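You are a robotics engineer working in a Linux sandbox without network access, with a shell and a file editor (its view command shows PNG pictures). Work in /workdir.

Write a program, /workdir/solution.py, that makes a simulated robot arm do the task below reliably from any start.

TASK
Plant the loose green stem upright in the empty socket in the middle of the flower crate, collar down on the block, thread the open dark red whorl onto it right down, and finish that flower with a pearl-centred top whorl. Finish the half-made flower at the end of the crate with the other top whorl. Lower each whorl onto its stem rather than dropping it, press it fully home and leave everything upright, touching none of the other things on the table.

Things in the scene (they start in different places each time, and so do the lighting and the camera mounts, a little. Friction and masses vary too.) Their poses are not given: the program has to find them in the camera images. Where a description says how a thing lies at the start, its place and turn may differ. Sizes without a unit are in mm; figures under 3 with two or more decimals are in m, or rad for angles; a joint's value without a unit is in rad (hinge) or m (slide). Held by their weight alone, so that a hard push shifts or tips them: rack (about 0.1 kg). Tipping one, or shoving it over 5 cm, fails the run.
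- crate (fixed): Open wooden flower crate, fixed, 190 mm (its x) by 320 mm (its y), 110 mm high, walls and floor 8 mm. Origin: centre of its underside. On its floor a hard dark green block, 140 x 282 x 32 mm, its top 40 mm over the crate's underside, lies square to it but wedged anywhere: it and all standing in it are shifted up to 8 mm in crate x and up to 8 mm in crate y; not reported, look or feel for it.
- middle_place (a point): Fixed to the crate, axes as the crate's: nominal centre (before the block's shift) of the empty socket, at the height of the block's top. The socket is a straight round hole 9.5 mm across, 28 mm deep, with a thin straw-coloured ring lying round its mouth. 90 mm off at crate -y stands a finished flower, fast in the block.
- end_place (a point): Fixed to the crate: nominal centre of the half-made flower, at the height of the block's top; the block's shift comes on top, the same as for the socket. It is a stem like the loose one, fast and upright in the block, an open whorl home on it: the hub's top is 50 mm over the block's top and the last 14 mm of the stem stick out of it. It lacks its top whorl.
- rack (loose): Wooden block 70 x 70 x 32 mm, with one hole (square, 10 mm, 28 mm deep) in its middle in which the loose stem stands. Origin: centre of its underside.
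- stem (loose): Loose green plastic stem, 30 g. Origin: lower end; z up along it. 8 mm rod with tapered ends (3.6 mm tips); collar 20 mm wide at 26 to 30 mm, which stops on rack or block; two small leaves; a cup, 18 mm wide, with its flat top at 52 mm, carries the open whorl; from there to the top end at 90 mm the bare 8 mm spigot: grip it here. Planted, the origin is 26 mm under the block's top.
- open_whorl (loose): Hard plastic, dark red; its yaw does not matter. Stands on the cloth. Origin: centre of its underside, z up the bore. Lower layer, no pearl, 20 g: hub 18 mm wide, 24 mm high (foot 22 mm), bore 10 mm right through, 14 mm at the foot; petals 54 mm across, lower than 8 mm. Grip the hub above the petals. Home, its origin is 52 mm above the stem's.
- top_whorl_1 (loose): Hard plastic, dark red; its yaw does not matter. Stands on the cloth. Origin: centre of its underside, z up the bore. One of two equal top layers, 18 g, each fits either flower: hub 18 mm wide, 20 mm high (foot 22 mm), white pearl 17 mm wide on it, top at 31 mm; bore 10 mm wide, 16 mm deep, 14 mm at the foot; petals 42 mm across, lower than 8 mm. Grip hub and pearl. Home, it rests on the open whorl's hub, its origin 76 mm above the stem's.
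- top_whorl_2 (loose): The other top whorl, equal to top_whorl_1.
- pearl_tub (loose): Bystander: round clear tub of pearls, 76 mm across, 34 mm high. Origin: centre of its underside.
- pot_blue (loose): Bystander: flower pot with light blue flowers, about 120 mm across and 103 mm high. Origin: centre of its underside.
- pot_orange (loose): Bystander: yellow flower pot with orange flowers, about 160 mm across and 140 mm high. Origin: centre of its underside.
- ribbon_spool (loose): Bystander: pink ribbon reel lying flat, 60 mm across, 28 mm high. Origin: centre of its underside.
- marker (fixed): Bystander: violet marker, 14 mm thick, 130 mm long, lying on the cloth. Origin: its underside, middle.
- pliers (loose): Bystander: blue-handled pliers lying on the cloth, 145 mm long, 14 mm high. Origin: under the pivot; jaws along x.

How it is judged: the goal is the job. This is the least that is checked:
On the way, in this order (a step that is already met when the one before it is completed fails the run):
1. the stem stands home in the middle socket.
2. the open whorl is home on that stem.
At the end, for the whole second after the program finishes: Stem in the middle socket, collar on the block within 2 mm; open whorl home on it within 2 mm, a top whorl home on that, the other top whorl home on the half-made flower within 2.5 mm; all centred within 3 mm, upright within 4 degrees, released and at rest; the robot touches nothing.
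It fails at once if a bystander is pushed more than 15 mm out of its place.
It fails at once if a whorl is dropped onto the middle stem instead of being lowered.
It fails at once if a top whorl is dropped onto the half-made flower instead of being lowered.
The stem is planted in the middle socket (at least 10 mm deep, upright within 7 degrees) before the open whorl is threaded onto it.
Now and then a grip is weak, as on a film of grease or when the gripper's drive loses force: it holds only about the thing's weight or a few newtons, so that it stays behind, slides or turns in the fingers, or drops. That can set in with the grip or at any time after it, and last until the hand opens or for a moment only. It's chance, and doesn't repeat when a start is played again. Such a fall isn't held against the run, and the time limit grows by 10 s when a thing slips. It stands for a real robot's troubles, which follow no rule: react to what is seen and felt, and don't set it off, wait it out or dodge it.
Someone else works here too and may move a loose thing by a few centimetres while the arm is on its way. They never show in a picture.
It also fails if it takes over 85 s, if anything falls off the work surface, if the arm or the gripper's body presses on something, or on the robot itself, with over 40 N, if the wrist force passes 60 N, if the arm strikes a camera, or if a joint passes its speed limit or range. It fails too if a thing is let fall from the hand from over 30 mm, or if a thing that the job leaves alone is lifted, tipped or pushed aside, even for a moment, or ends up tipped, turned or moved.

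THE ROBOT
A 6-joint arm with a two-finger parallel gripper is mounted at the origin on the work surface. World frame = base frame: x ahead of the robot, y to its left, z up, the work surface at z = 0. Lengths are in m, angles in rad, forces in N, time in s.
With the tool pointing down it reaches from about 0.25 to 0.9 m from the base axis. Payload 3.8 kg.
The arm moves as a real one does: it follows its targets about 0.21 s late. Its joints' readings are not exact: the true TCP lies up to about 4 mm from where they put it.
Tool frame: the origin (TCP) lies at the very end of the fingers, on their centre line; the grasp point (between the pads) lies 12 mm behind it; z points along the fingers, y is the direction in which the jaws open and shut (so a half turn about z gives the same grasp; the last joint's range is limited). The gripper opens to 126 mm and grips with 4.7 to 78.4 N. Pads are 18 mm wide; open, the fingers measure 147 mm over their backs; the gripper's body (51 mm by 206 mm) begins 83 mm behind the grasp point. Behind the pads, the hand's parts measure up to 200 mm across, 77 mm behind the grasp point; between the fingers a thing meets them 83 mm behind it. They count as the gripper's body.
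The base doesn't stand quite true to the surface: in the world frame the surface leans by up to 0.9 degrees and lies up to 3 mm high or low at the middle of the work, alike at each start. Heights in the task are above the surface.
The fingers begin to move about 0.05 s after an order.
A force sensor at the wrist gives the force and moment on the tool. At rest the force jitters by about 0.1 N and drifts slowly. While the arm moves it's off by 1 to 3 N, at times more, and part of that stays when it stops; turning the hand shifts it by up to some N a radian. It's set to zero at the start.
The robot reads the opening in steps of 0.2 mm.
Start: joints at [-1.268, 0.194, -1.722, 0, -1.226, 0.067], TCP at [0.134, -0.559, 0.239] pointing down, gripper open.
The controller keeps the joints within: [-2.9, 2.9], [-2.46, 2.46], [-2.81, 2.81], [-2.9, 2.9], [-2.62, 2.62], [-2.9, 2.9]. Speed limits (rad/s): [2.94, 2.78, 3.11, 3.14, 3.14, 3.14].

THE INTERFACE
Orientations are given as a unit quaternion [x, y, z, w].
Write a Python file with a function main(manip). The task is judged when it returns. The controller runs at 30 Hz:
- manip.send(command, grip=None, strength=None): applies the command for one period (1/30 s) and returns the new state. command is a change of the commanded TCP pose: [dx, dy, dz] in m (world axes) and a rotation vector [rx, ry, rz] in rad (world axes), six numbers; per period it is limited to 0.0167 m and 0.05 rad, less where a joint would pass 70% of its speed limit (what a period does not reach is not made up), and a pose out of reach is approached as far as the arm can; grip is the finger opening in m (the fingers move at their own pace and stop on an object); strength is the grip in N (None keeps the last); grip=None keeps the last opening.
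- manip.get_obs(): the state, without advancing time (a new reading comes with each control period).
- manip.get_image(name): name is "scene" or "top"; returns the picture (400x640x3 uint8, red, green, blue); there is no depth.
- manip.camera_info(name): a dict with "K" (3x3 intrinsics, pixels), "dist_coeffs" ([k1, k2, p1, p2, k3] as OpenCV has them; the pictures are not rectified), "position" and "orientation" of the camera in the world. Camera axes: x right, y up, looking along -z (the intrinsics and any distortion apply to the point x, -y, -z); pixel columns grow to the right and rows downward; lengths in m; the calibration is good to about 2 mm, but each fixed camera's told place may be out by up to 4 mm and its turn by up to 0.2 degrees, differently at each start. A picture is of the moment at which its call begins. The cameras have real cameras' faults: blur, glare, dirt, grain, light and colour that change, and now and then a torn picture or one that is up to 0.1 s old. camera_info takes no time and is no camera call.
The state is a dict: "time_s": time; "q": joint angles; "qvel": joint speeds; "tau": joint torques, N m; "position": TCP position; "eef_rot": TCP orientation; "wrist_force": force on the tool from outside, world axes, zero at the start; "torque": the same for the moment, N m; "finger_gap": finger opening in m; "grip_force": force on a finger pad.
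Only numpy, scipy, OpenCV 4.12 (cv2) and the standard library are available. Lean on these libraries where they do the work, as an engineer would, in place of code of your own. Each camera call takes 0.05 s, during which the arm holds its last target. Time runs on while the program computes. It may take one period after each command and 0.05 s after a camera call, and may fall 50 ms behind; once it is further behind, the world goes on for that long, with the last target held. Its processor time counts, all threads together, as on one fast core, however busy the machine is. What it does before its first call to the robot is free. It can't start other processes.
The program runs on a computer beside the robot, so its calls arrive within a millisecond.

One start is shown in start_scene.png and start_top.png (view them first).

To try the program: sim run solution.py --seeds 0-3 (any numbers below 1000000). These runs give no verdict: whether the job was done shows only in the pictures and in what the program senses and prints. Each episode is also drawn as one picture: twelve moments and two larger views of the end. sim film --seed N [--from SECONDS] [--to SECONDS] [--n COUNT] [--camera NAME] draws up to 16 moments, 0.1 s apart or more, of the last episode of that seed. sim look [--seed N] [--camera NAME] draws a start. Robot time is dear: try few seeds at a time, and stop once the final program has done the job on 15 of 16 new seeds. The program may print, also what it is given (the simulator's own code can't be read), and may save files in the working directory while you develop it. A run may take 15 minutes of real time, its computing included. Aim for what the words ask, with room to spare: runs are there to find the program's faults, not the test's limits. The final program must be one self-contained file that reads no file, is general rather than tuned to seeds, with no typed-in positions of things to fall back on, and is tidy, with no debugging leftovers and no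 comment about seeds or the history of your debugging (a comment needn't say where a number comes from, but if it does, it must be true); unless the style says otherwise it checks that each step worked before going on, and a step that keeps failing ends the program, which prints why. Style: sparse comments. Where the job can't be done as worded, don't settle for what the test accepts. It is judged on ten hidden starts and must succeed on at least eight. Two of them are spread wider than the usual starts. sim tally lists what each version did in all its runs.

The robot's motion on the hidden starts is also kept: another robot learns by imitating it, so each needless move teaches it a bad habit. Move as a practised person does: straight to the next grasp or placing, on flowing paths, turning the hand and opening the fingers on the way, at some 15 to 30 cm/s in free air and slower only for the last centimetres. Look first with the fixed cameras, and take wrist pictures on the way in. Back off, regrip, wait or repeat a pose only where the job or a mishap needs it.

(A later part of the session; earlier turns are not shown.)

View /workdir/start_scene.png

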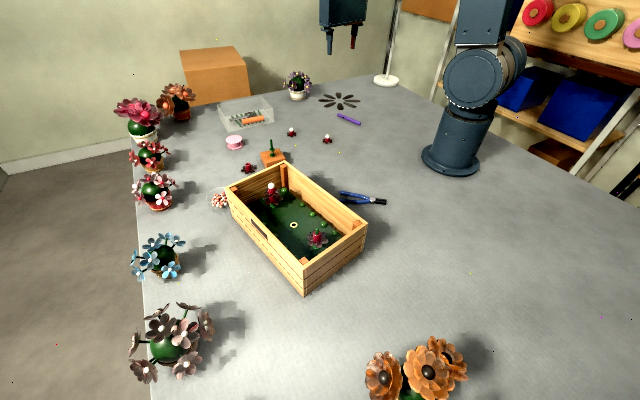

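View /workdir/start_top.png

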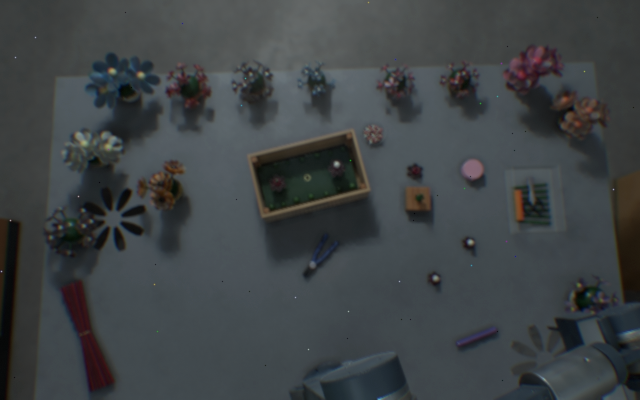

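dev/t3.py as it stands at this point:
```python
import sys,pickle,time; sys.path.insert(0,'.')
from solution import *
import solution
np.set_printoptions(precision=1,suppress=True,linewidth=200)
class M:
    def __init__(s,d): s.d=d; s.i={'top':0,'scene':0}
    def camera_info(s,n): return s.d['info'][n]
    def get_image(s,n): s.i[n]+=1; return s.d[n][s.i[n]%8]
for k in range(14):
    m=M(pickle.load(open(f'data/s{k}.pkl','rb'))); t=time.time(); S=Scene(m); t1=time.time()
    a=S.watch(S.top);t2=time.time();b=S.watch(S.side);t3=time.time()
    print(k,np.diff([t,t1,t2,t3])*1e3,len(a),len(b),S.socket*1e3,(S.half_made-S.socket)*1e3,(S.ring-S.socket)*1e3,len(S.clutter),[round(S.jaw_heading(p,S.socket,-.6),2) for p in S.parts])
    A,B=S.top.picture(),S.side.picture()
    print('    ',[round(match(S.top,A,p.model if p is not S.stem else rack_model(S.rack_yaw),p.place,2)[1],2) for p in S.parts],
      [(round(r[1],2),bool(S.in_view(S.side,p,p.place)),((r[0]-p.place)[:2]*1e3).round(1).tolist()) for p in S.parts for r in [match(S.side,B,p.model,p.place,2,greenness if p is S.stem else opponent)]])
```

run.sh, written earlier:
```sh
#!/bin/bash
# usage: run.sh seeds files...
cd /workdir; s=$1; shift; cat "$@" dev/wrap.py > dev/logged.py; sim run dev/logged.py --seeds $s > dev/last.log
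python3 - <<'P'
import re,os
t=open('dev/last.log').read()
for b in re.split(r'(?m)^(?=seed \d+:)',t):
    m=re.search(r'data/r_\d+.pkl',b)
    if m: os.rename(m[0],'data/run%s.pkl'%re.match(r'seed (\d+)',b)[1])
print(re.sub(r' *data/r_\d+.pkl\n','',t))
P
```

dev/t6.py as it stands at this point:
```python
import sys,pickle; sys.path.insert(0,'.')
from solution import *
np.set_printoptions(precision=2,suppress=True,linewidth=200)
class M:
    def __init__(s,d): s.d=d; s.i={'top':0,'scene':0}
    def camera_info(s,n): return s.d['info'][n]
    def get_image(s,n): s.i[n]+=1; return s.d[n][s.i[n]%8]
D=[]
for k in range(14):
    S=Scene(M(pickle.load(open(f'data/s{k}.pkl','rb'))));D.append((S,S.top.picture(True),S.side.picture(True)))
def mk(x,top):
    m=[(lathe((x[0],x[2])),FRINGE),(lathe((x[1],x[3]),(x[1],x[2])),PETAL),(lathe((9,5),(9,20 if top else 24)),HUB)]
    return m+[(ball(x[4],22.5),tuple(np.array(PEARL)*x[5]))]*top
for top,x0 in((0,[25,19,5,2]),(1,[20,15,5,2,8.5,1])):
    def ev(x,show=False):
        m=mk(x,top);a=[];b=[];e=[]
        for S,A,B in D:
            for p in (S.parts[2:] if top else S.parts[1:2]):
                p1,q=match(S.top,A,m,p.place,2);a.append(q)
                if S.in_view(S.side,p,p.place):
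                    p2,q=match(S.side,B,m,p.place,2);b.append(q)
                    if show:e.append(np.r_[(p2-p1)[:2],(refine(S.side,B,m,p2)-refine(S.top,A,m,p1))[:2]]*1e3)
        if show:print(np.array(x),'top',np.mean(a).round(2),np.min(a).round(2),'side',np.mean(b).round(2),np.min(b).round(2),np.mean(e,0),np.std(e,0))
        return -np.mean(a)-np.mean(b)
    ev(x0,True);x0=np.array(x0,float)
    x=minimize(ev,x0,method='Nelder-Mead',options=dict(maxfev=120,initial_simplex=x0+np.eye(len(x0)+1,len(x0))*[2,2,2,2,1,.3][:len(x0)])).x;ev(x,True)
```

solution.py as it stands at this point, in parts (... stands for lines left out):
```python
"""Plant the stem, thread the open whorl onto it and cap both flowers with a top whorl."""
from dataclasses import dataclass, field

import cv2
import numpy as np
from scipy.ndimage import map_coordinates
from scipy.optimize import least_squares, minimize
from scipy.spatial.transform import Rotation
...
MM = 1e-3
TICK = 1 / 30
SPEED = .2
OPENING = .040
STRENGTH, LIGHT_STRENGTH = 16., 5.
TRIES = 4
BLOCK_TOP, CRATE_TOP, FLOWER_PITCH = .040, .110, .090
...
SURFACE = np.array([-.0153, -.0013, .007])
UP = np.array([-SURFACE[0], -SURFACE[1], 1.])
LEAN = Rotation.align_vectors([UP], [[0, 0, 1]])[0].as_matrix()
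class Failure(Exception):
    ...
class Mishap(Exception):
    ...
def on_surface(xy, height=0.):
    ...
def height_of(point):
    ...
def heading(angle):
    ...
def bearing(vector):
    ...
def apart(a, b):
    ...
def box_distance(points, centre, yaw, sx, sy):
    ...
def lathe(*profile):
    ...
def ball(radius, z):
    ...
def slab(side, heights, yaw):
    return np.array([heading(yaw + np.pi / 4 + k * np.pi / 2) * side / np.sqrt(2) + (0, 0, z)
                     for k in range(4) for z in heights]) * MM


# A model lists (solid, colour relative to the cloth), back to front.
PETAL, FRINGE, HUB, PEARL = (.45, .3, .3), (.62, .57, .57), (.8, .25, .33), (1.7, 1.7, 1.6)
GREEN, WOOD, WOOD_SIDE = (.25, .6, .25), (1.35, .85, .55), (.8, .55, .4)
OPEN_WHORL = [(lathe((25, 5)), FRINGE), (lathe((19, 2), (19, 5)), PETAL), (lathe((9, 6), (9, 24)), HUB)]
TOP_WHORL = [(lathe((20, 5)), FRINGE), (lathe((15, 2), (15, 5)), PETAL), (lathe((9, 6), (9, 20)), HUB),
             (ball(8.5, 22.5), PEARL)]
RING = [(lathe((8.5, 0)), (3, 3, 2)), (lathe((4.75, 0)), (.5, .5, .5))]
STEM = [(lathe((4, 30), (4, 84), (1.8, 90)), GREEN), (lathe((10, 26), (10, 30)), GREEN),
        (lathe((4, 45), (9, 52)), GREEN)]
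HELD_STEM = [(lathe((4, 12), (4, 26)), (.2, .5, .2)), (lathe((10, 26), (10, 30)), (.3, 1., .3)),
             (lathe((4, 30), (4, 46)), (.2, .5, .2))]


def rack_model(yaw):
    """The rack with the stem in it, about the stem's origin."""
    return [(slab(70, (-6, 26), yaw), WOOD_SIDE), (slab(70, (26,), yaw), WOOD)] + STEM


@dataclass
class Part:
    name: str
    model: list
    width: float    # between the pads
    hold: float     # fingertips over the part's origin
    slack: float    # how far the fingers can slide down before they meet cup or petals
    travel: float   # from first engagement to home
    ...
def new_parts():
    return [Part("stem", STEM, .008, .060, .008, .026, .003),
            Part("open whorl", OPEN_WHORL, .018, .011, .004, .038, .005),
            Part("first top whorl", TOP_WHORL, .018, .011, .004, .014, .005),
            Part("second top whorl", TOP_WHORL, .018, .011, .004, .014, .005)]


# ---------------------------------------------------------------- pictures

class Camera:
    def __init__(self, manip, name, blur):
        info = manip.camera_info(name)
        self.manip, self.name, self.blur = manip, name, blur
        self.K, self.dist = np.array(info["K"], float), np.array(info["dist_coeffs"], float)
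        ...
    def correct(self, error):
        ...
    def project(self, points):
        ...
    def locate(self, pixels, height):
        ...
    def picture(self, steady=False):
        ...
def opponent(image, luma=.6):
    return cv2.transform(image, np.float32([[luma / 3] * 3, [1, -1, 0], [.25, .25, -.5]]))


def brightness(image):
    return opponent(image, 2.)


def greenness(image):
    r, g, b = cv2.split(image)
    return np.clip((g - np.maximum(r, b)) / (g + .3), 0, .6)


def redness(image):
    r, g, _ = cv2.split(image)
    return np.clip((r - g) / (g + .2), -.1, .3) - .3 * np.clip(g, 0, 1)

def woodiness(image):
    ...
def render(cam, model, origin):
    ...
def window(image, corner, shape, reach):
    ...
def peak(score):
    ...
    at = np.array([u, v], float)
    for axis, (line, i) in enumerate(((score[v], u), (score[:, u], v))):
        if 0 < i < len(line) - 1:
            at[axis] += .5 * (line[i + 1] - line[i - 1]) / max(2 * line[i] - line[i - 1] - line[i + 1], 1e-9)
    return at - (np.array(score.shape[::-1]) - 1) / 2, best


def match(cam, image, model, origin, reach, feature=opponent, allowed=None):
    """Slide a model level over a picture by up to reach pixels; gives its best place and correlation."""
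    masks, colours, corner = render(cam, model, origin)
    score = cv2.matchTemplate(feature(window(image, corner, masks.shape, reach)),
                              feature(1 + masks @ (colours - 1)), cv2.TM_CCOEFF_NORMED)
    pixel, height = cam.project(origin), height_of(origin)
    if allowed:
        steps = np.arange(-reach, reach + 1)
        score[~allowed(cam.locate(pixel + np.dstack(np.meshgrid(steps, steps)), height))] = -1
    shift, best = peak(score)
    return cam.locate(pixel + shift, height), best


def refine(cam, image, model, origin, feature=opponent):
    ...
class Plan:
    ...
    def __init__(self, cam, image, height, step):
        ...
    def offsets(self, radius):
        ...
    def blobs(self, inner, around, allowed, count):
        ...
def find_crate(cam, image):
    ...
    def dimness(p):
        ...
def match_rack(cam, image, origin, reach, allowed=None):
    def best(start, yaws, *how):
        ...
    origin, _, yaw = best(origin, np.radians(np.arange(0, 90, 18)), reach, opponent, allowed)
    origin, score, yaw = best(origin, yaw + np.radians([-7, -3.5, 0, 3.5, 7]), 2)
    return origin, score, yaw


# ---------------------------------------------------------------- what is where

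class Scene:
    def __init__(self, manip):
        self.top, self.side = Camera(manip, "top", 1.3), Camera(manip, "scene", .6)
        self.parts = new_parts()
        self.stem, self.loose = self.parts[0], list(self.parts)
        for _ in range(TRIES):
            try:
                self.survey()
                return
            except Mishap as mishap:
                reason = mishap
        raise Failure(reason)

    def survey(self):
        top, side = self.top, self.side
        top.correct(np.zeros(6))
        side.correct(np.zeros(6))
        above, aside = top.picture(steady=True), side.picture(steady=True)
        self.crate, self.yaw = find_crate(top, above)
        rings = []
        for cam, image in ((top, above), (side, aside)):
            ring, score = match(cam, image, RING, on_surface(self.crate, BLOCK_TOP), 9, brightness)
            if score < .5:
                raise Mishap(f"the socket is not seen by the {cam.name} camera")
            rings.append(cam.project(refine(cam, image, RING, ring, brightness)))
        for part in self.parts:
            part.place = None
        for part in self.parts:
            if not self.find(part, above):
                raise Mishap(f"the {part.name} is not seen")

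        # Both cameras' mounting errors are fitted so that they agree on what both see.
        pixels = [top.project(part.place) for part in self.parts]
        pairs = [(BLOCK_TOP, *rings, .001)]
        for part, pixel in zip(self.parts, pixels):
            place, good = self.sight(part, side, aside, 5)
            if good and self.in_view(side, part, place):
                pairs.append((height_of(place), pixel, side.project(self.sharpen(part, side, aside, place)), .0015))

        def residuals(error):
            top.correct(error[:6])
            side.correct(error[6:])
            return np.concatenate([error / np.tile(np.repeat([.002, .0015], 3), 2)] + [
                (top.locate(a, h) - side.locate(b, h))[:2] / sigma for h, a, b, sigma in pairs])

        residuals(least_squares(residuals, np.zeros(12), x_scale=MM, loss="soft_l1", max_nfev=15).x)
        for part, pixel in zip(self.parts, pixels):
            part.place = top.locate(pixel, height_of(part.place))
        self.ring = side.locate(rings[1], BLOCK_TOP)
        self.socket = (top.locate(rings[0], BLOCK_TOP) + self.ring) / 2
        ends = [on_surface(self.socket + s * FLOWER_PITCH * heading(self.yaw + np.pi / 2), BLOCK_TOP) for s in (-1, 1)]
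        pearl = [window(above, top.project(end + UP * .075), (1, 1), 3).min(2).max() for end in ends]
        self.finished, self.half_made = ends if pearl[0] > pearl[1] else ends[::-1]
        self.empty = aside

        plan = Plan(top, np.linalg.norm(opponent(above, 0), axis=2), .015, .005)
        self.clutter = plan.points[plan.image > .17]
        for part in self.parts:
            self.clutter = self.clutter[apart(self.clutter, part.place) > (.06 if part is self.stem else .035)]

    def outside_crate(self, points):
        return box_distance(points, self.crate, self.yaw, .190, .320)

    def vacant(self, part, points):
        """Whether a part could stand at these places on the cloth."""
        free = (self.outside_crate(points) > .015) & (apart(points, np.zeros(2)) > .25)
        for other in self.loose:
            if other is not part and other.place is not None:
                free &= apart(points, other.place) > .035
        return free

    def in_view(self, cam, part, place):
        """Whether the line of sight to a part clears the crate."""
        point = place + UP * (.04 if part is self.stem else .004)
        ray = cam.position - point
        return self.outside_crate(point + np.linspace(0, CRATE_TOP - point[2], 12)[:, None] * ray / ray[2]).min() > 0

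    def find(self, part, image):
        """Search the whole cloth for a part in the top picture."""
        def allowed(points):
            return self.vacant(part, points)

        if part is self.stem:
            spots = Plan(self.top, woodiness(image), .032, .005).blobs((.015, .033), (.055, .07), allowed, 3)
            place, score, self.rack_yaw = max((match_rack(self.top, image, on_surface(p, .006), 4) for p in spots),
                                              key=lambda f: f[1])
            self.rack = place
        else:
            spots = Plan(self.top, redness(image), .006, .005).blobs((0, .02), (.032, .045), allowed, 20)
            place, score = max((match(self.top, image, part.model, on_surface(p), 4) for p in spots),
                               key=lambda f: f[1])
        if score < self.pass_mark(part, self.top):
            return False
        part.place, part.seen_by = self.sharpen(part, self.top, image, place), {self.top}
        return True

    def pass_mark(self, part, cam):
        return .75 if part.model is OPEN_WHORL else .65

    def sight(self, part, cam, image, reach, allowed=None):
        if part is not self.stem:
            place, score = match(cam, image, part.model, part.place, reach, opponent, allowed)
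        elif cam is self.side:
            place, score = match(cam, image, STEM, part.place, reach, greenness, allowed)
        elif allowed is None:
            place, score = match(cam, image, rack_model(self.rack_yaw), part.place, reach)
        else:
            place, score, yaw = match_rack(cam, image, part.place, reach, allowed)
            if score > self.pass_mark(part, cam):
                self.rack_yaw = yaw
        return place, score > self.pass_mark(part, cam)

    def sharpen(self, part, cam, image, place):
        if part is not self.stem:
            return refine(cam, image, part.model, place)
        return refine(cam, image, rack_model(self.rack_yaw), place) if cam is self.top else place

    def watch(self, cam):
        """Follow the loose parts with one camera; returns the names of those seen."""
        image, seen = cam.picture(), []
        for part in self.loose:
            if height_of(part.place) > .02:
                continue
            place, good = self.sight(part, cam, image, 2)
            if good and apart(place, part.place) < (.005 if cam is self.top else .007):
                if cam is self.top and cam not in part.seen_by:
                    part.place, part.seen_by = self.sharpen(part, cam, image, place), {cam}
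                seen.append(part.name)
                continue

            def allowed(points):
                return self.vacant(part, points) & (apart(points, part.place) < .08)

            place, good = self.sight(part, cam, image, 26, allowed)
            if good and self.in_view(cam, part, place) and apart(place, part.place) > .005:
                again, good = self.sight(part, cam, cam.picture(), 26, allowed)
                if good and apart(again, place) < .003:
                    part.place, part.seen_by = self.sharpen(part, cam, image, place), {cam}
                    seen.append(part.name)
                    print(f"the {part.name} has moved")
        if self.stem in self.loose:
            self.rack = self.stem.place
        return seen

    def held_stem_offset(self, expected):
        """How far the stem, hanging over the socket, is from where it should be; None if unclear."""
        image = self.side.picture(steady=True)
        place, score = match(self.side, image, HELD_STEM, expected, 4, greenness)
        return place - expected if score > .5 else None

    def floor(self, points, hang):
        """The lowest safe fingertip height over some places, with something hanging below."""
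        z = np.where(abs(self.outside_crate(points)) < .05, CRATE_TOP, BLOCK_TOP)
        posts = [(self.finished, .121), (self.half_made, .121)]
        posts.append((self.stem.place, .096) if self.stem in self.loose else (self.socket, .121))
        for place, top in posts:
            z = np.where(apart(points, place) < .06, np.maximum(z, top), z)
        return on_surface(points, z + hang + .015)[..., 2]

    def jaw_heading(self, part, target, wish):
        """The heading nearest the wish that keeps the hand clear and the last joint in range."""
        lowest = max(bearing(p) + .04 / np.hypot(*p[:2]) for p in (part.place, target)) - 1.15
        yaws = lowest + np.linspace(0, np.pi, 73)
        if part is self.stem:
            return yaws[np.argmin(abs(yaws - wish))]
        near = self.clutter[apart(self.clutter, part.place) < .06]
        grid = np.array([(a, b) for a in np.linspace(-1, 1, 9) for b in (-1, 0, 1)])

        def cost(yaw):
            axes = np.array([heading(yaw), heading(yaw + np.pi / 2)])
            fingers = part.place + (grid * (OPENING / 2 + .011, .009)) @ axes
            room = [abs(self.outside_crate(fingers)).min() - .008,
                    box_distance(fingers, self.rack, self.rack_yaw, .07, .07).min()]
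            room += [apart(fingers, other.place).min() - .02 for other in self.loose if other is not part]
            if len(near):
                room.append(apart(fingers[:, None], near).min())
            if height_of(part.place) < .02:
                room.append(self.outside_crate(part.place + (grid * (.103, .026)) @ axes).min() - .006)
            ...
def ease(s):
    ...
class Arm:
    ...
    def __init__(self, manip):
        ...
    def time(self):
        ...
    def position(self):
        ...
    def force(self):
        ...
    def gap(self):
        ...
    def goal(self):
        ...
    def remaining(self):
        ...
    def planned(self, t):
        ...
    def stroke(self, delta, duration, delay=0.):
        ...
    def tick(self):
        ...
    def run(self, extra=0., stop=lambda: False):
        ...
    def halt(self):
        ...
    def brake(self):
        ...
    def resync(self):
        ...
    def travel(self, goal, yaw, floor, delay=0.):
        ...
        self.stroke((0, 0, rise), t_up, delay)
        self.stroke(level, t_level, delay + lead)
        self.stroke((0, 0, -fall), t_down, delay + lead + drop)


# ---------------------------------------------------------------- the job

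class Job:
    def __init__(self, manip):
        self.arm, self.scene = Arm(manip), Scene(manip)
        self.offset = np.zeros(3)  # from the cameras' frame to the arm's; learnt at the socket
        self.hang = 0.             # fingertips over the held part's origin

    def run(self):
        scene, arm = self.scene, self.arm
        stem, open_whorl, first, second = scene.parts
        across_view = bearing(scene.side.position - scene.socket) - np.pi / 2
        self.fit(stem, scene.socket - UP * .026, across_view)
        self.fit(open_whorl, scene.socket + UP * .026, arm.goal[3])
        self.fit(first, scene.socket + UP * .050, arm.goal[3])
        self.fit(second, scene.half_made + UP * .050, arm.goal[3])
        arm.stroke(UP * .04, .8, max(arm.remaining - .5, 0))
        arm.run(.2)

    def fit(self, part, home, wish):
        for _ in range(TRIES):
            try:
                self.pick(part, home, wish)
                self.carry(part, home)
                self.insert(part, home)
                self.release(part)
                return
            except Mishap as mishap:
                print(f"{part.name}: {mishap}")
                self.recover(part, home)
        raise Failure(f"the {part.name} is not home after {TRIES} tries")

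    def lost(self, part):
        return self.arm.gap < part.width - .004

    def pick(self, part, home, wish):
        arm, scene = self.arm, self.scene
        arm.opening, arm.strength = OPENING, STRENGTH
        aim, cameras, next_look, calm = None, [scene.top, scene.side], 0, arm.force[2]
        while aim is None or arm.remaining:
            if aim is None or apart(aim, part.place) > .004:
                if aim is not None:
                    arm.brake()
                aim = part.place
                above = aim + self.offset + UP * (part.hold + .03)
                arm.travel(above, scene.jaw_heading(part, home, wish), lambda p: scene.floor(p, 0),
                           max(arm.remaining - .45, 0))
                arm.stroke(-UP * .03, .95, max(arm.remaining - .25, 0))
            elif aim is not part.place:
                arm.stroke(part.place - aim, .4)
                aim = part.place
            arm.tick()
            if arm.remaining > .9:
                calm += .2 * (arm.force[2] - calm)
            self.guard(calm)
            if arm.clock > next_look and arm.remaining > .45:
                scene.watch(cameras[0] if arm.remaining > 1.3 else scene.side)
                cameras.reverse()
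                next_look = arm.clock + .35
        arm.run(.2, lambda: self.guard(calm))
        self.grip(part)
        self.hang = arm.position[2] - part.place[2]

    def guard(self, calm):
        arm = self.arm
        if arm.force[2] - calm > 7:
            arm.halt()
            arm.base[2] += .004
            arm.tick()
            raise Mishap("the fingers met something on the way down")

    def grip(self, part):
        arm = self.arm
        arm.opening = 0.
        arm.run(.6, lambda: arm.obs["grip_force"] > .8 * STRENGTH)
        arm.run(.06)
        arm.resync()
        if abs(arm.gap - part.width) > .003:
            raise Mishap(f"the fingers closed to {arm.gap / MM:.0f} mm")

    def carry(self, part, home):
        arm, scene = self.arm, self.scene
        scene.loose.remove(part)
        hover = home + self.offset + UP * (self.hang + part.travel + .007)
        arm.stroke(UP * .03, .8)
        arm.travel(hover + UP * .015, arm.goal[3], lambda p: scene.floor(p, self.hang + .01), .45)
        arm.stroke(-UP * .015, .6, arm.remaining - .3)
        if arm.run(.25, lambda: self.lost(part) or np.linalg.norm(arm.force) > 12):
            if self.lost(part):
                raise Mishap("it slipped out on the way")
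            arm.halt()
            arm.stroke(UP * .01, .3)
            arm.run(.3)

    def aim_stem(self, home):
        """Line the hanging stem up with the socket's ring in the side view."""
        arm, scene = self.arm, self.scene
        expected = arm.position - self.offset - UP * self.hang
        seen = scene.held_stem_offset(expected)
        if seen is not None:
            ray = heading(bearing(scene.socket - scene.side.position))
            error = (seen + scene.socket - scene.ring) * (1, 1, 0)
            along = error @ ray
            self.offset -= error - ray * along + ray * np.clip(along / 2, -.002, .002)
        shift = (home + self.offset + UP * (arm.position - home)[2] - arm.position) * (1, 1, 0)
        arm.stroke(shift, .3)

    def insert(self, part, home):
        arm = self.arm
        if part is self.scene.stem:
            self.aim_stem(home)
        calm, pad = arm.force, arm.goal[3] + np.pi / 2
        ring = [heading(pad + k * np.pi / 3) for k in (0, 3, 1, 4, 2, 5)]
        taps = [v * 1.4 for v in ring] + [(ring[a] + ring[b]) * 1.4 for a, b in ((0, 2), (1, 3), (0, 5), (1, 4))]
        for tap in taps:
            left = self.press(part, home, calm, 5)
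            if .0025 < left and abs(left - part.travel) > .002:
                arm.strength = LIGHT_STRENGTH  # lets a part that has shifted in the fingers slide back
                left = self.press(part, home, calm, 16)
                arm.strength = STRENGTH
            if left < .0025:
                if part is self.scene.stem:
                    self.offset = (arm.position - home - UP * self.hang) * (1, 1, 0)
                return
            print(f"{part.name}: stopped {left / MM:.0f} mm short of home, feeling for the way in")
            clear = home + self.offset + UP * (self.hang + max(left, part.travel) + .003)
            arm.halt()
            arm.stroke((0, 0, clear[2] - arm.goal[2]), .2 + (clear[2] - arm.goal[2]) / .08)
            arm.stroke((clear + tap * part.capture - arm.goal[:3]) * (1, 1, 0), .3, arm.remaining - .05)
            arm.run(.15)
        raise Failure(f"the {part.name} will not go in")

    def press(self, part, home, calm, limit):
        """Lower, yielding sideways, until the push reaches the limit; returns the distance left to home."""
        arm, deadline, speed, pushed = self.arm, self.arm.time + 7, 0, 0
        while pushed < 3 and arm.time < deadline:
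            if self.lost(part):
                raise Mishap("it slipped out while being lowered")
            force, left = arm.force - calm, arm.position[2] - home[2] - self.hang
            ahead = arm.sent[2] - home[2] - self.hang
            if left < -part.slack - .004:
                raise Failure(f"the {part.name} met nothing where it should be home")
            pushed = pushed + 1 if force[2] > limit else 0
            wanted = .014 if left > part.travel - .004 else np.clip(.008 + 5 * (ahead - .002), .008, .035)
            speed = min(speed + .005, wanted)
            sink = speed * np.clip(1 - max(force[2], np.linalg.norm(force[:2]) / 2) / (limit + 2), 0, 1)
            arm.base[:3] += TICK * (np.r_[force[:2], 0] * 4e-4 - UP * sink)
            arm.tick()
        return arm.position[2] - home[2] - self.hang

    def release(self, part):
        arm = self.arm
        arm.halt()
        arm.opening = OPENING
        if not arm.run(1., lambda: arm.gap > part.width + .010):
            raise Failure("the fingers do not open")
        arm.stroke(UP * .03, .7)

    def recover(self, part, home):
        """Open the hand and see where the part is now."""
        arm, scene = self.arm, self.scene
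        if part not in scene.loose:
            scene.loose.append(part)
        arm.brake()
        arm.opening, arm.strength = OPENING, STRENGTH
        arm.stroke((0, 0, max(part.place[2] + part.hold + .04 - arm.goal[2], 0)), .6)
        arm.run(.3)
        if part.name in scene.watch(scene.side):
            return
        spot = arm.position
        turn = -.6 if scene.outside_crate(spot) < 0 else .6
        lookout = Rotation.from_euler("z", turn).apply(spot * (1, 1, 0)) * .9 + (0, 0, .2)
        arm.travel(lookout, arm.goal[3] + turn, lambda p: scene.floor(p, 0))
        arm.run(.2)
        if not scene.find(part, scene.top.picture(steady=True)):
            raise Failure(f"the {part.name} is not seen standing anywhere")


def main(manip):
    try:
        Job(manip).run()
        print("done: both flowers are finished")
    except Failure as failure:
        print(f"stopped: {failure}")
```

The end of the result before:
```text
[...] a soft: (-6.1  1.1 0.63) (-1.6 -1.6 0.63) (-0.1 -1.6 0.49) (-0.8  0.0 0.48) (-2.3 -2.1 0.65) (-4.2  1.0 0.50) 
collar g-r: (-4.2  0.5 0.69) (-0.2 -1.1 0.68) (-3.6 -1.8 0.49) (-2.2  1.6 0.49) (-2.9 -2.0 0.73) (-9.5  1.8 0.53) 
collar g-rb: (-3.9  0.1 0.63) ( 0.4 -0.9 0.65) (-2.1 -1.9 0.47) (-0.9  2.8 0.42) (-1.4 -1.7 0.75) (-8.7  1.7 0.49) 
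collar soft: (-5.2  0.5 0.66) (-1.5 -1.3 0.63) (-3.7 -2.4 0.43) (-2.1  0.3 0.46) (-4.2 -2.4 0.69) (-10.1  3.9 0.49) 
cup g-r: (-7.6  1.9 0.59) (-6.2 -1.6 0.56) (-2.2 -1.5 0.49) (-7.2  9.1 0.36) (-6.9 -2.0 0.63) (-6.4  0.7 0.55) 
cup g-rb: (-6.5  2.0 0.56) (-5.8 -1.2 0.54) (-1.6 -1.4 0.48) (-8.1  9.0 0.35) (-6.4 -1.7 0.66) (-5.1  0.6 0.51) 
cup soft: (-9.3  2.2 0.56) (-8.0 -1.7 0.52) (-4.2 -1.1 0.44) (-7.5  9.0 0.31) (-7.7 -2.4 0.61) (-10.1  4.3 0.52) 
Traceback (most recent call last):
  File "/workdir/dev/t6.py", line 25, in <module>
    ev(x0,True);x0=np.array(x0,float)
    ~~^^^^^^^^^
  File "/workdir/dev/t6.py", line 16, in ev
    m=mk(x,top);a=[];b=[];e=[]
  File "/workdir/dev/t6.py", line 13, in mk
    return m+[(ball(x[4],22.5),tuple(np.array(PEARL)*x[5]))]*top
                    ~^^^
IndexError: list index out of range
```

```bash
cd /workdir; sed -i 's/return m+\[(ball(x\[4\],22.5),tuple(np.array(PEARL)\*x\[5\]))\]\*top/return m+[(ball(x[4],22.5),tuple(np.array(PEARL)*x[5]))] if top else m/' dev/t6.py; python3 dev/t6.py
python3 - <<'E'
import pickle,numpy as np
for k in (6,):
    d=pickle.load(open(f'/workdir/data/run{k}.pkl','rb'))
    for c,g,o in d['obs'][::4]:
        if 16<o['time_s']<22.5: print('%.2f'%o['time_s'],(o['position']*1e3).round(),'%.1f %.1f'%(o['finger_gap']*1e3,o['grip_force']))
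E
```

```text
[25 19  5  2] top 0.92 0.89 side 0.91 0.85 [1.83 0.71 1.75 1.05] [0.79 1.36 0.68 1.24]
[27.46 21.16  3.39  2.25] top 0.93 0.91 side 0.91 0.86 [ 1.31 -0.43  1.19 -0.11] [0.79 1.36 0.76 1.19]
[20.  15.   5.   2.   8.5  1. ] top 0.78 0.72 side 0.83 0.73 [-0.31 -2.24 -0.4   0.01] [0.72 1.21 0.67 1.55]
[21.3  16.42 -1.16  3.07  9.85  0.9 ] top 0.81 0.75 side 0.85 0.73 [-2.65 -5.19 -2.8  -4.3 ] [0.88 1.37 0.79 1.03]
16.10 [ 402. -209.   12.] 35.1 0.0
16.23 [ 402. -209.   12.] 17.0 16.0
16.37 [ 402. -209.   12.] 17.0 16.0
16.50 [ 402. -209.   12.] 17.0 16.0
16.63 [ 402. -208.   12.] 17.0 16.0
16.77 [ 399. -207.   18.] 17.0 16.0
16.90 [ 398. -207.   26.] 17.0 16.0
17.03 [ 399. -208.   40.] 17.0 16.0
17.17 [ 401. -209.   61.] 17.0 16.0
17.30 [ 402. -206.   84.] 17.0 16.0
17.43 [ 407. -198.  109.] 17.0 16.0
17.57 [ 414. -184.  133.] 17.0 16.0
17.70 [ 424. -166.  150.] 17.0 16.0
17.83 [ 435. -144.  158.] 17.0 16.0
17.97 [ 448. -118.  163.] 17.0 16.0
18.10 [462. -89. 165.] 17.0 16.0
18.23 [477. -58. 165.] 17.0 16.0
18.37 [493. -25. 165.] 17.0 16.0
18.50 [509.   9. 165.] 17.0 16.0
18.63 [525.  42. 165.] 17.0 16.0
18.77 [540.  73. 166.] 17.0 16.0
18.90 [555. 103. 166.] 17.0 16.0
19.03 [567. 130. 166.] 17.0 16.0
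19.17 [579. 154. 166.] 17.0 16.0
19.30 [587. 176. 165.] 17.0 16.0
19.43 [593. 194. 161.] 17.0 16.0
19.57 [596. 205. 157.] 17.0 16.0
19.70 [597. 210. 148.] 17.0 16.0
19.83 [601. 212. 139.] 17.0 16.0
19.97 [600. 212. 129.] 17.0 16.0
20.10 [599. 212. 123.] 17.0 16.0
20.23 [599. 212. 120.] 17.0 16.0
20.37 [599. 212. 120.] 17.0 16.0
20.50 [599. 212. 120.] 17.0 16.0
20.63 [599. 212. 119.] 17.0 16.0
20.77 [598. 212. 117.] 17.0 16.0
20.90 [598. 212. 115.] 17.0 16.0
21.03 [598. 212. 113.] 17.0 16.0
21.17 [598. 212. 111.] 17.0 16.0
21.30 [598. 212. 109.] 17.0 16.0
21.43 [598. 212. 108.] 17.2 3.5
21.57 [598. 212. 105.] 17.2 3.5
21.70 [598. 212. 102.] 17.2 3.5
21.83 [598. 212.  98.] 17.2 3.5
21.97 [598. 212.  93.] 17.2 3.5
22.10 [598. 212.  89.] 17.2 3.5
22.23 [598. 212.  84.] 17.2 3.5
22.37 [598. 212.  80.] 17.2 3.5
```

```bash
cd /workdir; python3 - <<'E'
s=open('solution.py').read()
def rep(a,b,n=1):
    global s
    assert s.count(a)>=1,a
    s=s.replace(a,b)
def between(a,b,new):
    global s
    i=s.index(a);j=s.index(b,i);s=s[:i]+new+s[j:]
rep("from dataclasses import dataclass, field","from dataclasses import dataclass")
rep("OPEN_WHORL = [(lathe((25, 5)), FRINGE), (lathe((19, 2), (19, 5)), PETAL), (lathe((9, 6), (9, 24)), HUB)]",
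    "OPEN_WHORL = [(lathe((27, 4)), FRINGE), (lathe((21, 2), (21, 4)), PETAL), (lathe((9, 5), (9, 24)), HUB)]")
rep("GREEN, WOOD, WOOD_SIDE = (.25, .6, .25), (1.35, .85, .55), (.8, .55, .4)","GREEN, WOOD, WOOD_SIDE, BLOCK = (.25, .6, .25), (1.35, .85, .55), (.8, .55, .4), (.35, .5, .35)")
between("@dataclass\n","# ---------------------------------------------------------------- pictures",'''@dataclass(eq=False)
class Part:
    name: str
    model: list
    pass_mark: float  # least correlation of a sighting
    width: float      # between the pads
    hold: float       # fingertips over the part's origin
    travel: float     # from first engagement to home
    capture: float    # offset that the tapers take up
    place: np.ndarray = None
    seen_by: "Camera" = None


def new_parts():
    return [Part("stem", STEM, .6, .008, .060, .026, .003),
            Part("open whorl", OPEN_WHORL, .75, .018, .011, .038, .005),
            Part("first top whorl", TOP_WHORL, .62, .018, .011, .014, .005),
            Part("second top whorl", TOP_WHORL, .62, .018, .011, .014, .005)]


''')
rep("TRIES = 4\n","SLACK = .008  # how far the fingers can slide down a part before they meet its cup or petals\nTRIES = 4\n")
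rep('''def greenness(image):
    r, g, b = cv2.split(image)
    return np.clip((g - np.maximum(r, b)) / (g + .3), 0, .6)
''','''def green_excess(image):
    r, g, b = cv2.split(image)
    return g - np.maximum(r, b)


def greenness(image):
    return np.clip(green_excess(image) / (image[..., 1] + .3), 0, .6)
''')
rep("feature=opponent, allowed=None):\n    \"\"\"Slide","feature=opponent, allowed=None, ground=(1, 1, 1)):\n    \"\"\"Slide")
rep("    score = cv2.matchTemplate(feature(window(image, corner, masks.shape, reach)),\n                              feature(1 + masks @ (colours - 1)), cv2.TM_CCOEFF_NORMED)",
    "    template = np.float32(ground + masks @ (colours - ground))\n    score = cv2.matchTemplate(feature(window(image, corner, masks.shape, reach)), feature(template),\n                              cv2.TM_CCOEFF_NORMED)")
between("class Scene:","    def floor(self",'''class Scene:
    def __init__(self, manip):
        self.top, self.side = Camera(manip, "top", 1.3), Camera(manip, "scene", .6)
        self.parts = new_parts()
        self.stem, self.loose = self.parts[0], list(self.parts)
        for _ in range(TRIES):
            try:
                self.survey({cam: cam.picture(steady=True) for cam in (self.top, self.side)})
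                return
            except Mishap as mishap:
                reason = mishap
        raise Failure(reason)

    def survey(self, images):
        above = images[self.top]
        self.crate, self.yaw = find_crate(self.top, above)
        rings = {}
        for cam, image in images.items():
            ring, score = match(cam, image, RING, on_surface(self.crate, BLOCK_TOP), 9, brightness)
            if score > .65:
                rings[cam] = cam.project(refine(cam, image, RING, ring, brightness))
        if not rings:
            raise Mishap("the socket is not seen")
        for part in self.parts:
            part.place = None
        for part in self.parts:
            if not any(self.find(part, cam, image) for cam, image in images.items()):
                raise Mishap(f"the {part.name} is not seen")

        self.reconcile(images[self.side], rings)
        self.socket = np.mean([cam.locate(pixel, BLOCK_TOP) for cam, pixel in rings.items()], 0)
        self.side_ring = self.side.locate(rings[self.side], BLOCK_TOP) if self.side in rings else self.socket
        row = FLOWER_PITCH * heading(self.yaw + np.pi / 2)
        self.half_made, self.finished = sorted(  # the finished flower has a white pearl on top
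            (on_surface(self.socket + s * row, BLOCK_TOP) for s in (-1, 1)),
            key=lambda end: window(above, self.top.project(end + UP * .075), (1, 1), 3).min(2).max())

        plan = Plan(self.top, np.linalg.norm(opponent(above, 0), axis=2), .015, .005)
        self.clutter = plan.points[plan.image > .17]
        for part in self.parts:
            self.clutter = self.clutter[apart(self.clutter, part.place) > (.06 if part is self.stem else .035)]

    def reconcile(self, aside, rings):
        """Fit both cameras' mounting errors so that they agree on what both see."""
        top, side = self.top, self.side
        pixels = [part.seen_by.project(part.place) for part in self.parts]
        pairs = [(BLOCK_TOP, rings[top], rings[side], .001)] if len(rings) == 2 else []
        for part, pixel in zip(self.parts, pixels):
            place, good = self.sight(part, side, aside, 5)
            if good and part.seen_by is top and self.in_view(part, side, place):
                pairs.append((height_of(place), pixel, side.project(self.sharpen(part, side, aside, place)), .0015))

        def residuals(error):
            top.correct(error[:6])
            side.correct(error[6:])
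            return np.concatenate([error / np.tile(np.repeat([.002, .0015], 3), 2)] + [
                (top.locate(a, h) - side.locate(b, h))[:2] / sigma for h, a, b, sigma in pairs])

        residuals(least_squares(residuals, np.zeros(12), x_scale=MM, loss="soft_l1", max_nfev=15).x)
        for part, pixel in zip(self.parts, pixels):
            part.place = part.seen_by.locate(pixel, height_of(part.place))
        self.rack = self.stem.place

    def outside_crate(self, points):
        return box_distance(points, self.crate, self.yaw, .190, .320)

    def vacant(self, part, points):
        """Whether a part could stand at these places on the cloth."""
        free = (self.outside_crate(points) > .015) & (apart(points, np.zeros(2)) > .25)
        for other in self.loose:
            if other is not part and other.place is not None:
                free &= apart(points, other.place) > .035
        return free

    def in_view(self, part, cam, place):
        """Whether the line of sight to a part clears the crate."""
        point = place + UP * (.04 if part is self.stem else .004)
        ray = cam.position - point
        return self.outside_crate(point + np.linspace(0, CRATE_TOP - point[2], 12)[:, None] * ray / ray[2]).min() > 0

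    def find(self, part, cam, image):
        """Search the whole cloth for a part."""
        def allowed(points):
            return self.vacant(part, points)

        if part is self.stem:
            spots = Plan(cam, woodiness(image), .032, .005).blobs((.015, .033), (.055, .07), allowed, 3)
            fits = [match_rack(cam, image, on_surface(p, .006), 4) for p in spots]
        else:
            spots = Plan(cam, redness(image), .006, .005).blobs((0, .02), (.032, .045), allowed, 20)
            fits = [match(cam, image, part.model, on_surface(p), 4, allowed=allowed) for p in spots]
        place, score, *yaw = max(fits, key=lambda f: f[1] * self.in_view(part, cam, f[0]))
        if score < part.pass_mark or not self.in_view(part, cam, place):
            return False
        if yaw:
            self.rack_yaw = yaw[0]
        self.update(part, cam, image, place)
        return True

    def find_in_crate(self, part, image):
        """Search the block's top for a fallen whorl."""
        def allowed(points):
            flowers = [apart(points, place) for place in (self.finished, self.socket, self.half_made)]
            return (self.outside_crate(points) < -.025) & (np.min(flowers, 0) > .02)

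        start = on_surface(self.crate, BLOCK_TOP)
        place, _ = match(self.top, image, part.model, start, 55, allowed=allowed, ground=BLOCK)
        place, score = match(self.top, image, part.model, place, 3, allowed=allowed, ground=BLOCK)
        if score > .6:
            self.update(part, self.top, image, place)
        return score > .6

    def sight(self, part, cam, image, reach, allowed=None):
        """Look for a part round its last place; gives the best place and whether it is convincing."""
        if part is not self.stem:
            place, score = match(cam, image, part.model, part.place, reach, opponent, allowed)
        elif cam is self.side:
            place, score = match(cam, image, STEM, part.place, reach, greenness, allowed)
        elif allowed is None:
            place, score = match(cam, image, rack_model(self.rack_yaw), part.place, reach)
        else:
            place, score, yaw = match_rack(cam, image, part.place, reach, allowed)
            if score > RACK_PASS_MARK:
                self.rack_yaw = yaw
        return place, score > (RACK_PASS_MARK if part is self.stem and cam is self.top else part.pass_mark)

    def sharpen(self, part, cam, image, place):
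        if part is not self.stem:
            return refine(cam, image, part.model, place)
        return refine(cam, image, rack_model(self.rack_yaw), place) if cam is self.top else place

    def update(self, part, cam, image, place):
        part.place, part.seen_by = self.sharpen(part, cam, image, place), cam
        if part is self.stem:
            self.rack = part.place

    def watch(self, cam):
        """Follow the loose parts on the cloth with one camera; returns those seen."""
        image = cam.picture()
        return [part for part in self.loose if height_of(part.place) < .02 and self.follow(part, cam, image)]

    def follow(self, part, cam, image):
        def allowed(points):
            return self.vacant(part, points) & (apart(points, part.place) < .08)

        tolerance = .005 if cam is self.top else .008
        place, good = self.sight(part, cam, image, 4)
        if good and apart(place, part.place) < tolerance:
            if part.seen_by not in (cam, self.top) and self.in_view(part, cam, place):
                self.update(part, cam, image, place)
            return True
        place, good = self.sight(part, cam, image, 26, allowed)
        if not (good and self.in_view(part, cam, place)) or apart(place, part.place) < tolerance:
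            return False
        again, good = self.sight(part, cam, cam.picture(), 26, allowed)
        if not good or apart(again, place) > .003:
            return False
        print(f"the {part.name} has moved {apart(place, part.place) / MM:.0f} mm")
        self.update(part, cam, image, place)
        return True

    def held_stem_error(self, expected):
        """How the stem hanging over the socket seems shifted from where it should be; None if unclear."""
        image = self.side.picture(steady=True)
        for drop in (0, .012):
            place, score = match(self.side, image, HELD_STEM, expected - UP * drop, 3, green_excess, ground=(.3,) * 3)
            if score > .45:
                place = self.side.locate(self.side.project(place), height_of(expected))
                return (place - expected + self.socket - self.side_ring) * (1, 1, 0)
        return None

''')
rep("RING = [","RACK_PASS_MARK = .72\nRING = [")
between("class Job:","def main(",'''class Job:
    def __init__(self, manip):
        self.arm, self.scene = Arm(manip), Scene(manip)
        self.offset = np.zeros(3)  # from the cameras' frame to the arm's; learnt at the socket
        self.hang = 0.             # fingertips over the held part's origin

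    def run(self):
        scene, arm = self.scene, self.arm
        stem, open_whorl, first, second = scene.parts
        across_view = bearing(scene.side.position - scene.socket) - np.pi / 2
        self.fit(stem, scene.socket - UP * .026, across_view)
        self.fit(open_whorl, scene.socket + UP * .026, arm.goal[3])
        self.fit(first, scene.socket + UP * .050, arm.goal[3])
        self.fit(second, scene.half_made + UP * .050, arm.goal[3])
        arm.stroke(UP * .03, .7, .3)
        arm.run(.2)

    def fit(self, part, home, wish):
        for _ in range(TRIES):
            try:
                if part.place is home:
                    self.regrip(part)
                else:
                    self.reach(part, home, wish)
                    self.grip(part)
                    self.carry(part, home)
                self.insert(part, home)
                self.release(part)
                return
            except Mishap as mishap:
                print(f"{part.name}: {mishap}")
                self.recover(part, home)
        raise Failure(f"the {part.name} is not home after {TRIES} tries")

    def lost(self, part):
        return self.arm.gap < part.width - .004

    def weak(self):
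        return self.arm.obs["grip_force"] < STRENGTH / 2

    def guard(self, calm):
        arm = self.arm
        if arm.force[2] - calm > 6:
            arm.halt()
            arm.base[2] += .005
            arm.tick()
            raise Mishap("the fingers met something on the way down")

    def reach(self, part, home, wish):
        """Bring the open fingers round a part, watching on the way whether it stays where it was."""
        arm, scene = self.arm, self.scene
        arm.opening = OPENING
        aim, cameras, next_look, calm = None, [scene.top, scene.side], arm.time + .8, arm.force[2]
        while aim is None or arm.remaining:
            if aim is None or apart(aim, part.place) > .004:
                delay = max(arm.remaining - .45, 0) if aim is None else 0
                if aim is not None:
                    arm.brake()
                arm.travel(part.place + self.offset + UP * (part.hold + .03), scene.jaw_heading(part, home, wish),
                           lambda p: scene.floor(p, 0), delay)
                arm.stroke(-UP * .03, 1., arm.remaining - .3)
            elif aim is not part.place:
                arm.stroke(part.place - aim, .4)
            aim = part.place
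            arm.tick()
            if arm.remaining > .9:
                calm += .2 * (arm.force[2] - calm)
            self.guard(calm)
            if arm.time > next_look and arm.remaining > .5:
                scene.watch(cameras[0] if arm.remaining > 1.2 else scene.side)
                cameras.reverse()
                next_look = arm.time + .3
        arm.run(.12, lambda: self.guard(calm))

    def grip(self, part):
        arm = self.arm
        arm.opening = 0.
        arm.run(.45, lambda: not self.weak())
        arm.run(.06)
        arm.resync()
        self.hang = arm.position[2] - part.place[2]
        if abs(arm.gap - part.width) > .003:
            raise Mishap(f"the fingers closed to {arm.gap / MM:.0f} mm")

    def regrip(self, part):
        """Go straight back down to a part's place, open and close again."""
        arm = self.arm
        arm.halt()
        back = part.place + self.offset + UP * part.hold - arm.position
        arm.stroke(back, .25 + np.linalg.norm(back) / .04)
        calm = arm.force[2]
        arm.run(.2, lambda: self.guard(calm))
        arm.opening = part.width + .012
        arm.run(.5, lambda: arm.gap > part.width + .009)
        self.grip(part)

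    def carry(self, part, home):
        """Lift the part and bring it just over its stem or socket."""
        arm, scene = self.arm, self.scene
        scene.loose.remove(part)

        def barely_lifted():
            return arm.position[2] - self.hang - part.place[2] < .01

        for _ in range(TRIES):
            hover = home + self.offset + UP * (self.hang + part.travel + .007)
            arm.stroke(UP * .03, .8)
            arm.travel(hover + UP * .015, arm.goal[3], lambda p: scene.floor(p, self.hang + .01), .45)
            arm.stroke(-UP * .015, .6, arm.remaining - .3)
            early = 0 if part is scene.stem else .2  # the stem is to hang still for a picture
            while arm.remaining > early and not (self.weak() and barely_lifted()):
                arm.tick()
                if self.lost(part):
                    raise Mishap("it slipped out on the way")
                if np.linalg.norm(arm.force) > 12:
                    if apart(arm.position, hover) > .01:
                        arm.halt()
                        raise Failure(f"the {part.name} caught on something")
                    arm.halt()  # it has slid in the fingers and touches down early
                    arm.stroke(UP * .01, .3)
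                    arm.run()
            if not barely_lifted():
                break
            print(f"{part.name}: the grip is weak, taking hold again")
            self.regrip(part)
        else:
            raise Failure(f"the grip on the {part.name} stays weak")
        if part is scene.stem:
            self.aim_stem(home)

    def aim_stem(self, home):
        """Line the hanging stem up with the socket's ring in the side view."""
        arm, scene = self.arm, self.scene
        arm.run(.25)
        error = scene.held_stem_error(arm.position - self.offset - UP * self.hang)
        if error is not None:
            ray = heading(bearing(scene.socket - scene.side.position))
            along = error @ ray
            self.offset -= error - ray * along
            if abs(along) < .007:  # more than this is a slide in the fingers, not a shift along the line of sight
                self.offset -= ray * np.clip(along / 2, -.002, .002)
        arm.stroke((home + self.offset - arm.position) * (1, 1, 0), .3)

    def insert(self, part, home):
        """Press the part home, tapping round the expected place if it does not go in."""
        arm = self.arm
        calm, pad = arm.force, arm.goal[3] + np.pi / 2
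        taps = [(0, 0)] + [(1.4, a) for a in (0, 180, 60, 240, 120, 300)] + [(2.5, a) for a in (30, 210, 330, 150)]
        for radius, angle in taps:
            if radius:
                aside = home + self.offset + radius * part.capture * heading(pad + np.radians(angle))
                self.lift_and_shift(aside, home[2] + self.hang + part.travel)
            left = self.press(part, home, calm, 4)
            if .0025 < left and abs(left - part.travel) > .002:
                arm.strength = LIGHT_STRENGTH  # lets a part that has shifted in the fingers slide back
                left = self.press(part, home, calm, 14)
                arm.strength = STRENGTH
            if left < .0025:
                if part is self.scene.stem:
                    self.offset = (arm.position - home - UP * self.hang) * (1, 1, 0)
                return
            print(f"{part.name}: stopped {left / MM:.0f} mm short of home")
        raise Failure(f"the {part.name} will not go in")

    def lift_and_shift(self, place, mouth):
        arm = self.arm
        arm.halt()
        rise = max(mouth - arm.position[2], 0) + .004
        arm.stroke((0, 0, rise), .2 + rise / .08)
        arm.stroke((place - arm.position) * (1, 1, 0), .3, arm.remaining - .05)
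        arm.run(.15)

    def press(self, part, home, calm, limit):
        """Lower, yielding sideways, until the push reaches the limit; returns the distance left to home."""
        arm, deadline, speed, pushed = self.arm, self.arm.time + 7, 0, 0
        bottom = home[2] + self.hang
        while pushed < 3 and arm.time < deadline:
            if self.lost(part):
                raise Mishap("it slipped out while being lowered")
            force, left = arm.force - calm, arm.position[2] - bottom
            if left < -SLACK - .005:
                raise Failure(f"the {part.name} met nothing where it should be home")
            pushed = pushed + 1 if force[2] > limit else 0
            wanted = .014 if left > part.travel - .004 else np.clip(5 * (arm.sent[2] - bottom), .008, .035)
            speed = min(speed + .005, wanted)
            sink = speed * np.clip(1 - max(force[2], np.linalg.norm(force[:2]) / 2) / (limit + 2), 0, 1)
            arm.base[:3] += TICK * (np.r_[force[:2], 0] * 4e-4 - UP * sink)
            arm.tick()
        return arm.position[2] - bottom

    def release(self, part):
        arm = self.arm
        arm.halt()
        arm.opening = OPENING
        arm.stroke(UP * .03, .7, .1)
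        if not arm.run(stop=lambda: arm.gap > part.width + .006):
            raise Failure("the fingers do not open")

    def recover(self, part, home):
        """Open the hand and find out where the part is now."""
        arm, scene = self.arm, self.scene
        arm.brake()
        arm.opening, arm.strength = OPENING, STRENGTH
        if part.place is not home and apart(arm.position, home) < .012:
            part.place = home  # it may have run home by itself: feel for it there
            arm.run(.4)
            return
        if part not in scene.loose:
            scene.loose.append(part)
        arm.stroke((0, 0, max(part.place[2] + part.hold + .04 - arm.goal[2], 0)), .6)
        arm.run(.2)
        spot, part.seen_by = arm.position, None
        if part.place is not home and part in scene.watch(scene.side):
            return
        turn = -.6 if scene.outside_crate(spot) < .05 else .6
        lookout = Rotation.from_euler("z", turn).apply(spot * (1, 1, 0))
        arm.travel(lookout * .4 / np.linalg.norm(lookout) + (0, 0, .2), arm.goal[3] + max(turn, 0),
                   lambda p: scene.floor(p, 0))
        arm.run(.2)
        image = scene.top.picture(steady=True)
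        found = scene.find(part, scene.top, image)
        if part is scene.stem:
            found = found and part in scene.watch(scene.side)
        elif not found:
            found = scene.find_in_crate(part, image)
        if not found:
            raise Failure(f"the {part.name} is not seen standing upright anywhere")


''')
open('solution.py','w').write(s)
E
python3 dev/t3.py | grep -v '^  ' | cut -c1-110
cat > dev/inject.py <<'E'

def _inject():
    import os
    carry, insert, reach = Job.carry, Job.insert, Job.reach
    done=set()
    def once(k):
        if k in done: return False
        done.add(k); return True
    def _carry(s, part, home):
        f = FAULTS.get(part.name, ('',))
        tick = s.arm.tick
        if f[0] == 'drop' and once(part.name):
            def t():
                if apart(s.arm.position, home) < f[1] and s.arm.position[2] < f[2] and once(part.name + 'd'):
                    print('  INJECT drop', s.arm.position * 1e3); s.arm.opening = part.width + .006
                    for _ in range(5): tick()
                    s.arm.opening = 0
                tick()
            s.arm.tick = t
        if f[0] == 'miss' and once(part.name):
            h = home + f[1]; off = s.offset.copy(); carry(s, part, h); s.offset = s.offset + f[1]; print('  INJECT miss')
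            return
        carry(s, part, home)
    def _reach(s, part, home, wish):
        f = FAULTS.get(part.name, ('',))
        if f[0] == 'hit' and once(part.name):
            off = s.offset; s.offset = off + heading(wish) * f[1]; print('  INJECT hit')
            try: return reach(s, part, home, wish)
            finally: s.offset = off
        reach(s, part, home, wish)
    def _insert(s, part, home):
        f = FAULTS.get(part.name, ('',)); off = s.offset.copy()
        insert(s, part, home)
        if f[0] == 'miss' and part.name != 'stem': s.offset = off - f[1]
    Job.carry, Job.reach, Job.insert = _carry, _reach, _insert
_inject()
E
cat > dev/f1.py <<'E'

FAULTS={'stem':('miss',np.array([.003,.0035,0])),'open whorl':('drop',.3,.3),'first top whorl':('hit',.024),'second top whorl':('miss',np.array([-.005,-.005,0]))}
E
dev/run.sh 8-9 solution.py dev/f1.py dev/inject.py
```

```text
seed 8: stopped at 8.02 s: the program stopped with an error, or used up its computing time (8.02 s, 0.21 s of it while the program computed)
  peaks (forces smoothed over 0.04 s; joint_speed as a share of its limit): {'wrist_N': 1.97, 'joint_speed': 0.36}
  printed:
    Traceback (most recent call last):
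      File "/workdir/dev/logged.py", line 903, in main
        try: _main(L)
             ~~~~~^^^
      File "/workdir/dev/logged.py", line 846, in main
        Job(manip).run()
        ~~~~~~~~~~~~~~^^
      File "/workdir/dev/logged.py", line 625, in run
        self.fit(stem, scene.socket - UP * .026, across_view)
        ~~~~~~~~^^^^^^^^^^^^^^^^^^^^^^^^^^^^^^^^^^^^^^^^^^^^^
      File "/workdir/dev/logged.py", line 640, in fit
        self.carry(part, home)
        ~~~~~~~~~~^^^^^^^^^^^^
      File "/workdir/dev/logged.py", line 872, in _carry
        h = home + f[1]; off = s.offset.copy(); carry(s, part, h); s.offset = s.offset + f[1]; print('  INJECT miss')
                                                ~~~~~^^^^^^^^^^^^
      File "/workdir/dev/logged.py", line 743, in carry
        self.aim_stem(home)
        ~~~~~~~~~~~~~^^^^^^
      File "/workdir/dev/logged.py", line 912, in _aim
        a.manip.note(ev='hover', expected=e, cam=(sc.side.position, sc.side.R), ring=sc.ring, socket=sc.socket, tcp=a.position, yaw=a.goal[3], hang=s.hang)
                                                                                     ^^^^^^^
    AttributeError: 'Scene' object has no attribute 'ring'
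seed 9: stopped at 8.52 s: the program stopped with an error, or used up its computing time (8.52 s, 0.22 s of it while the program computed)
  peaks (forces smoothed over 0.04 s; joint_speed as a share of its limit): {'wrist_N': 1.11, 'joint_speed': 0.31}
  printed:
    Traceback (most recent call last):
      File "/workdir/dev/logged.py", line 903, in main
        try: _main(L)
             ~~~~~^^^
      File "/workdir/dev/logged.py", line 846, in main
        Job(manip).run()
        ~~~~~~~~~~~~~~^^
      File "/workdir/dev/logged.py", line 625, in run
        self.fit(stem, scene.socket - UP * .026, across_view)
        ~~~~~~~~^^^^^^^^^^^^^^^^^^^^^^^^^^^^^^^^^^^^^^^^^^^^^
      File "/workdir/dev/logged.py", line 640, in fit
        self.carry(part, home)
        ~~~~~~~~~~^^^^^^^^^^^^
      File "/workdir/dev/logged.py", line 872, in _carry
        h = home + f[1]; off = s.offset.copy(); carry(s, part, h); s.offset = s.offset + f[1]; print('  INJECT miss')
                                                ~~~~~^^^^^^^^^^^^
      File "/workdir/dev/logged.py", line 743, in carry
        self.aim_stem(home)
        ~~~~~~~~~~~~~^^^^^^
      File "/workdir/dev/logged.py", line 912, in _aim
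        a.manip.note(ev='hover', expected=e, cam=(sc.side.position, sc.side.R), ring=sc.ring, socket=sc.socket, tcp=a.position, yaw=a.goal[3], hang=s.hang)
                                                                                     ^^^^^^^
    AttributeError: 'Scene' object has no attribute 'ring'
seed 8 drawn, picture: /workdir/pics/film_27_8.png
seed 9 drawn, picture: /workdir/pics/film_27_9.png
2 run

Traceback (most recent call last):
  File "/workdir/dev/t3.py", line 12, in <module>
    print(k,np.diff([t,t1,t2,t3])*1e3,len(a),len(b),S.socket*1e3,(S.half_made-S.socket)*1e3,(S.ring-S.socket)*1e3,len(S.clutter),[round(S.jaw_heading(p,S.socket,-.6),2) for p in S.parts])
                                                                                             ^^^^^^
AttributeError: 'Scene' object has no attribute 'ring'
```

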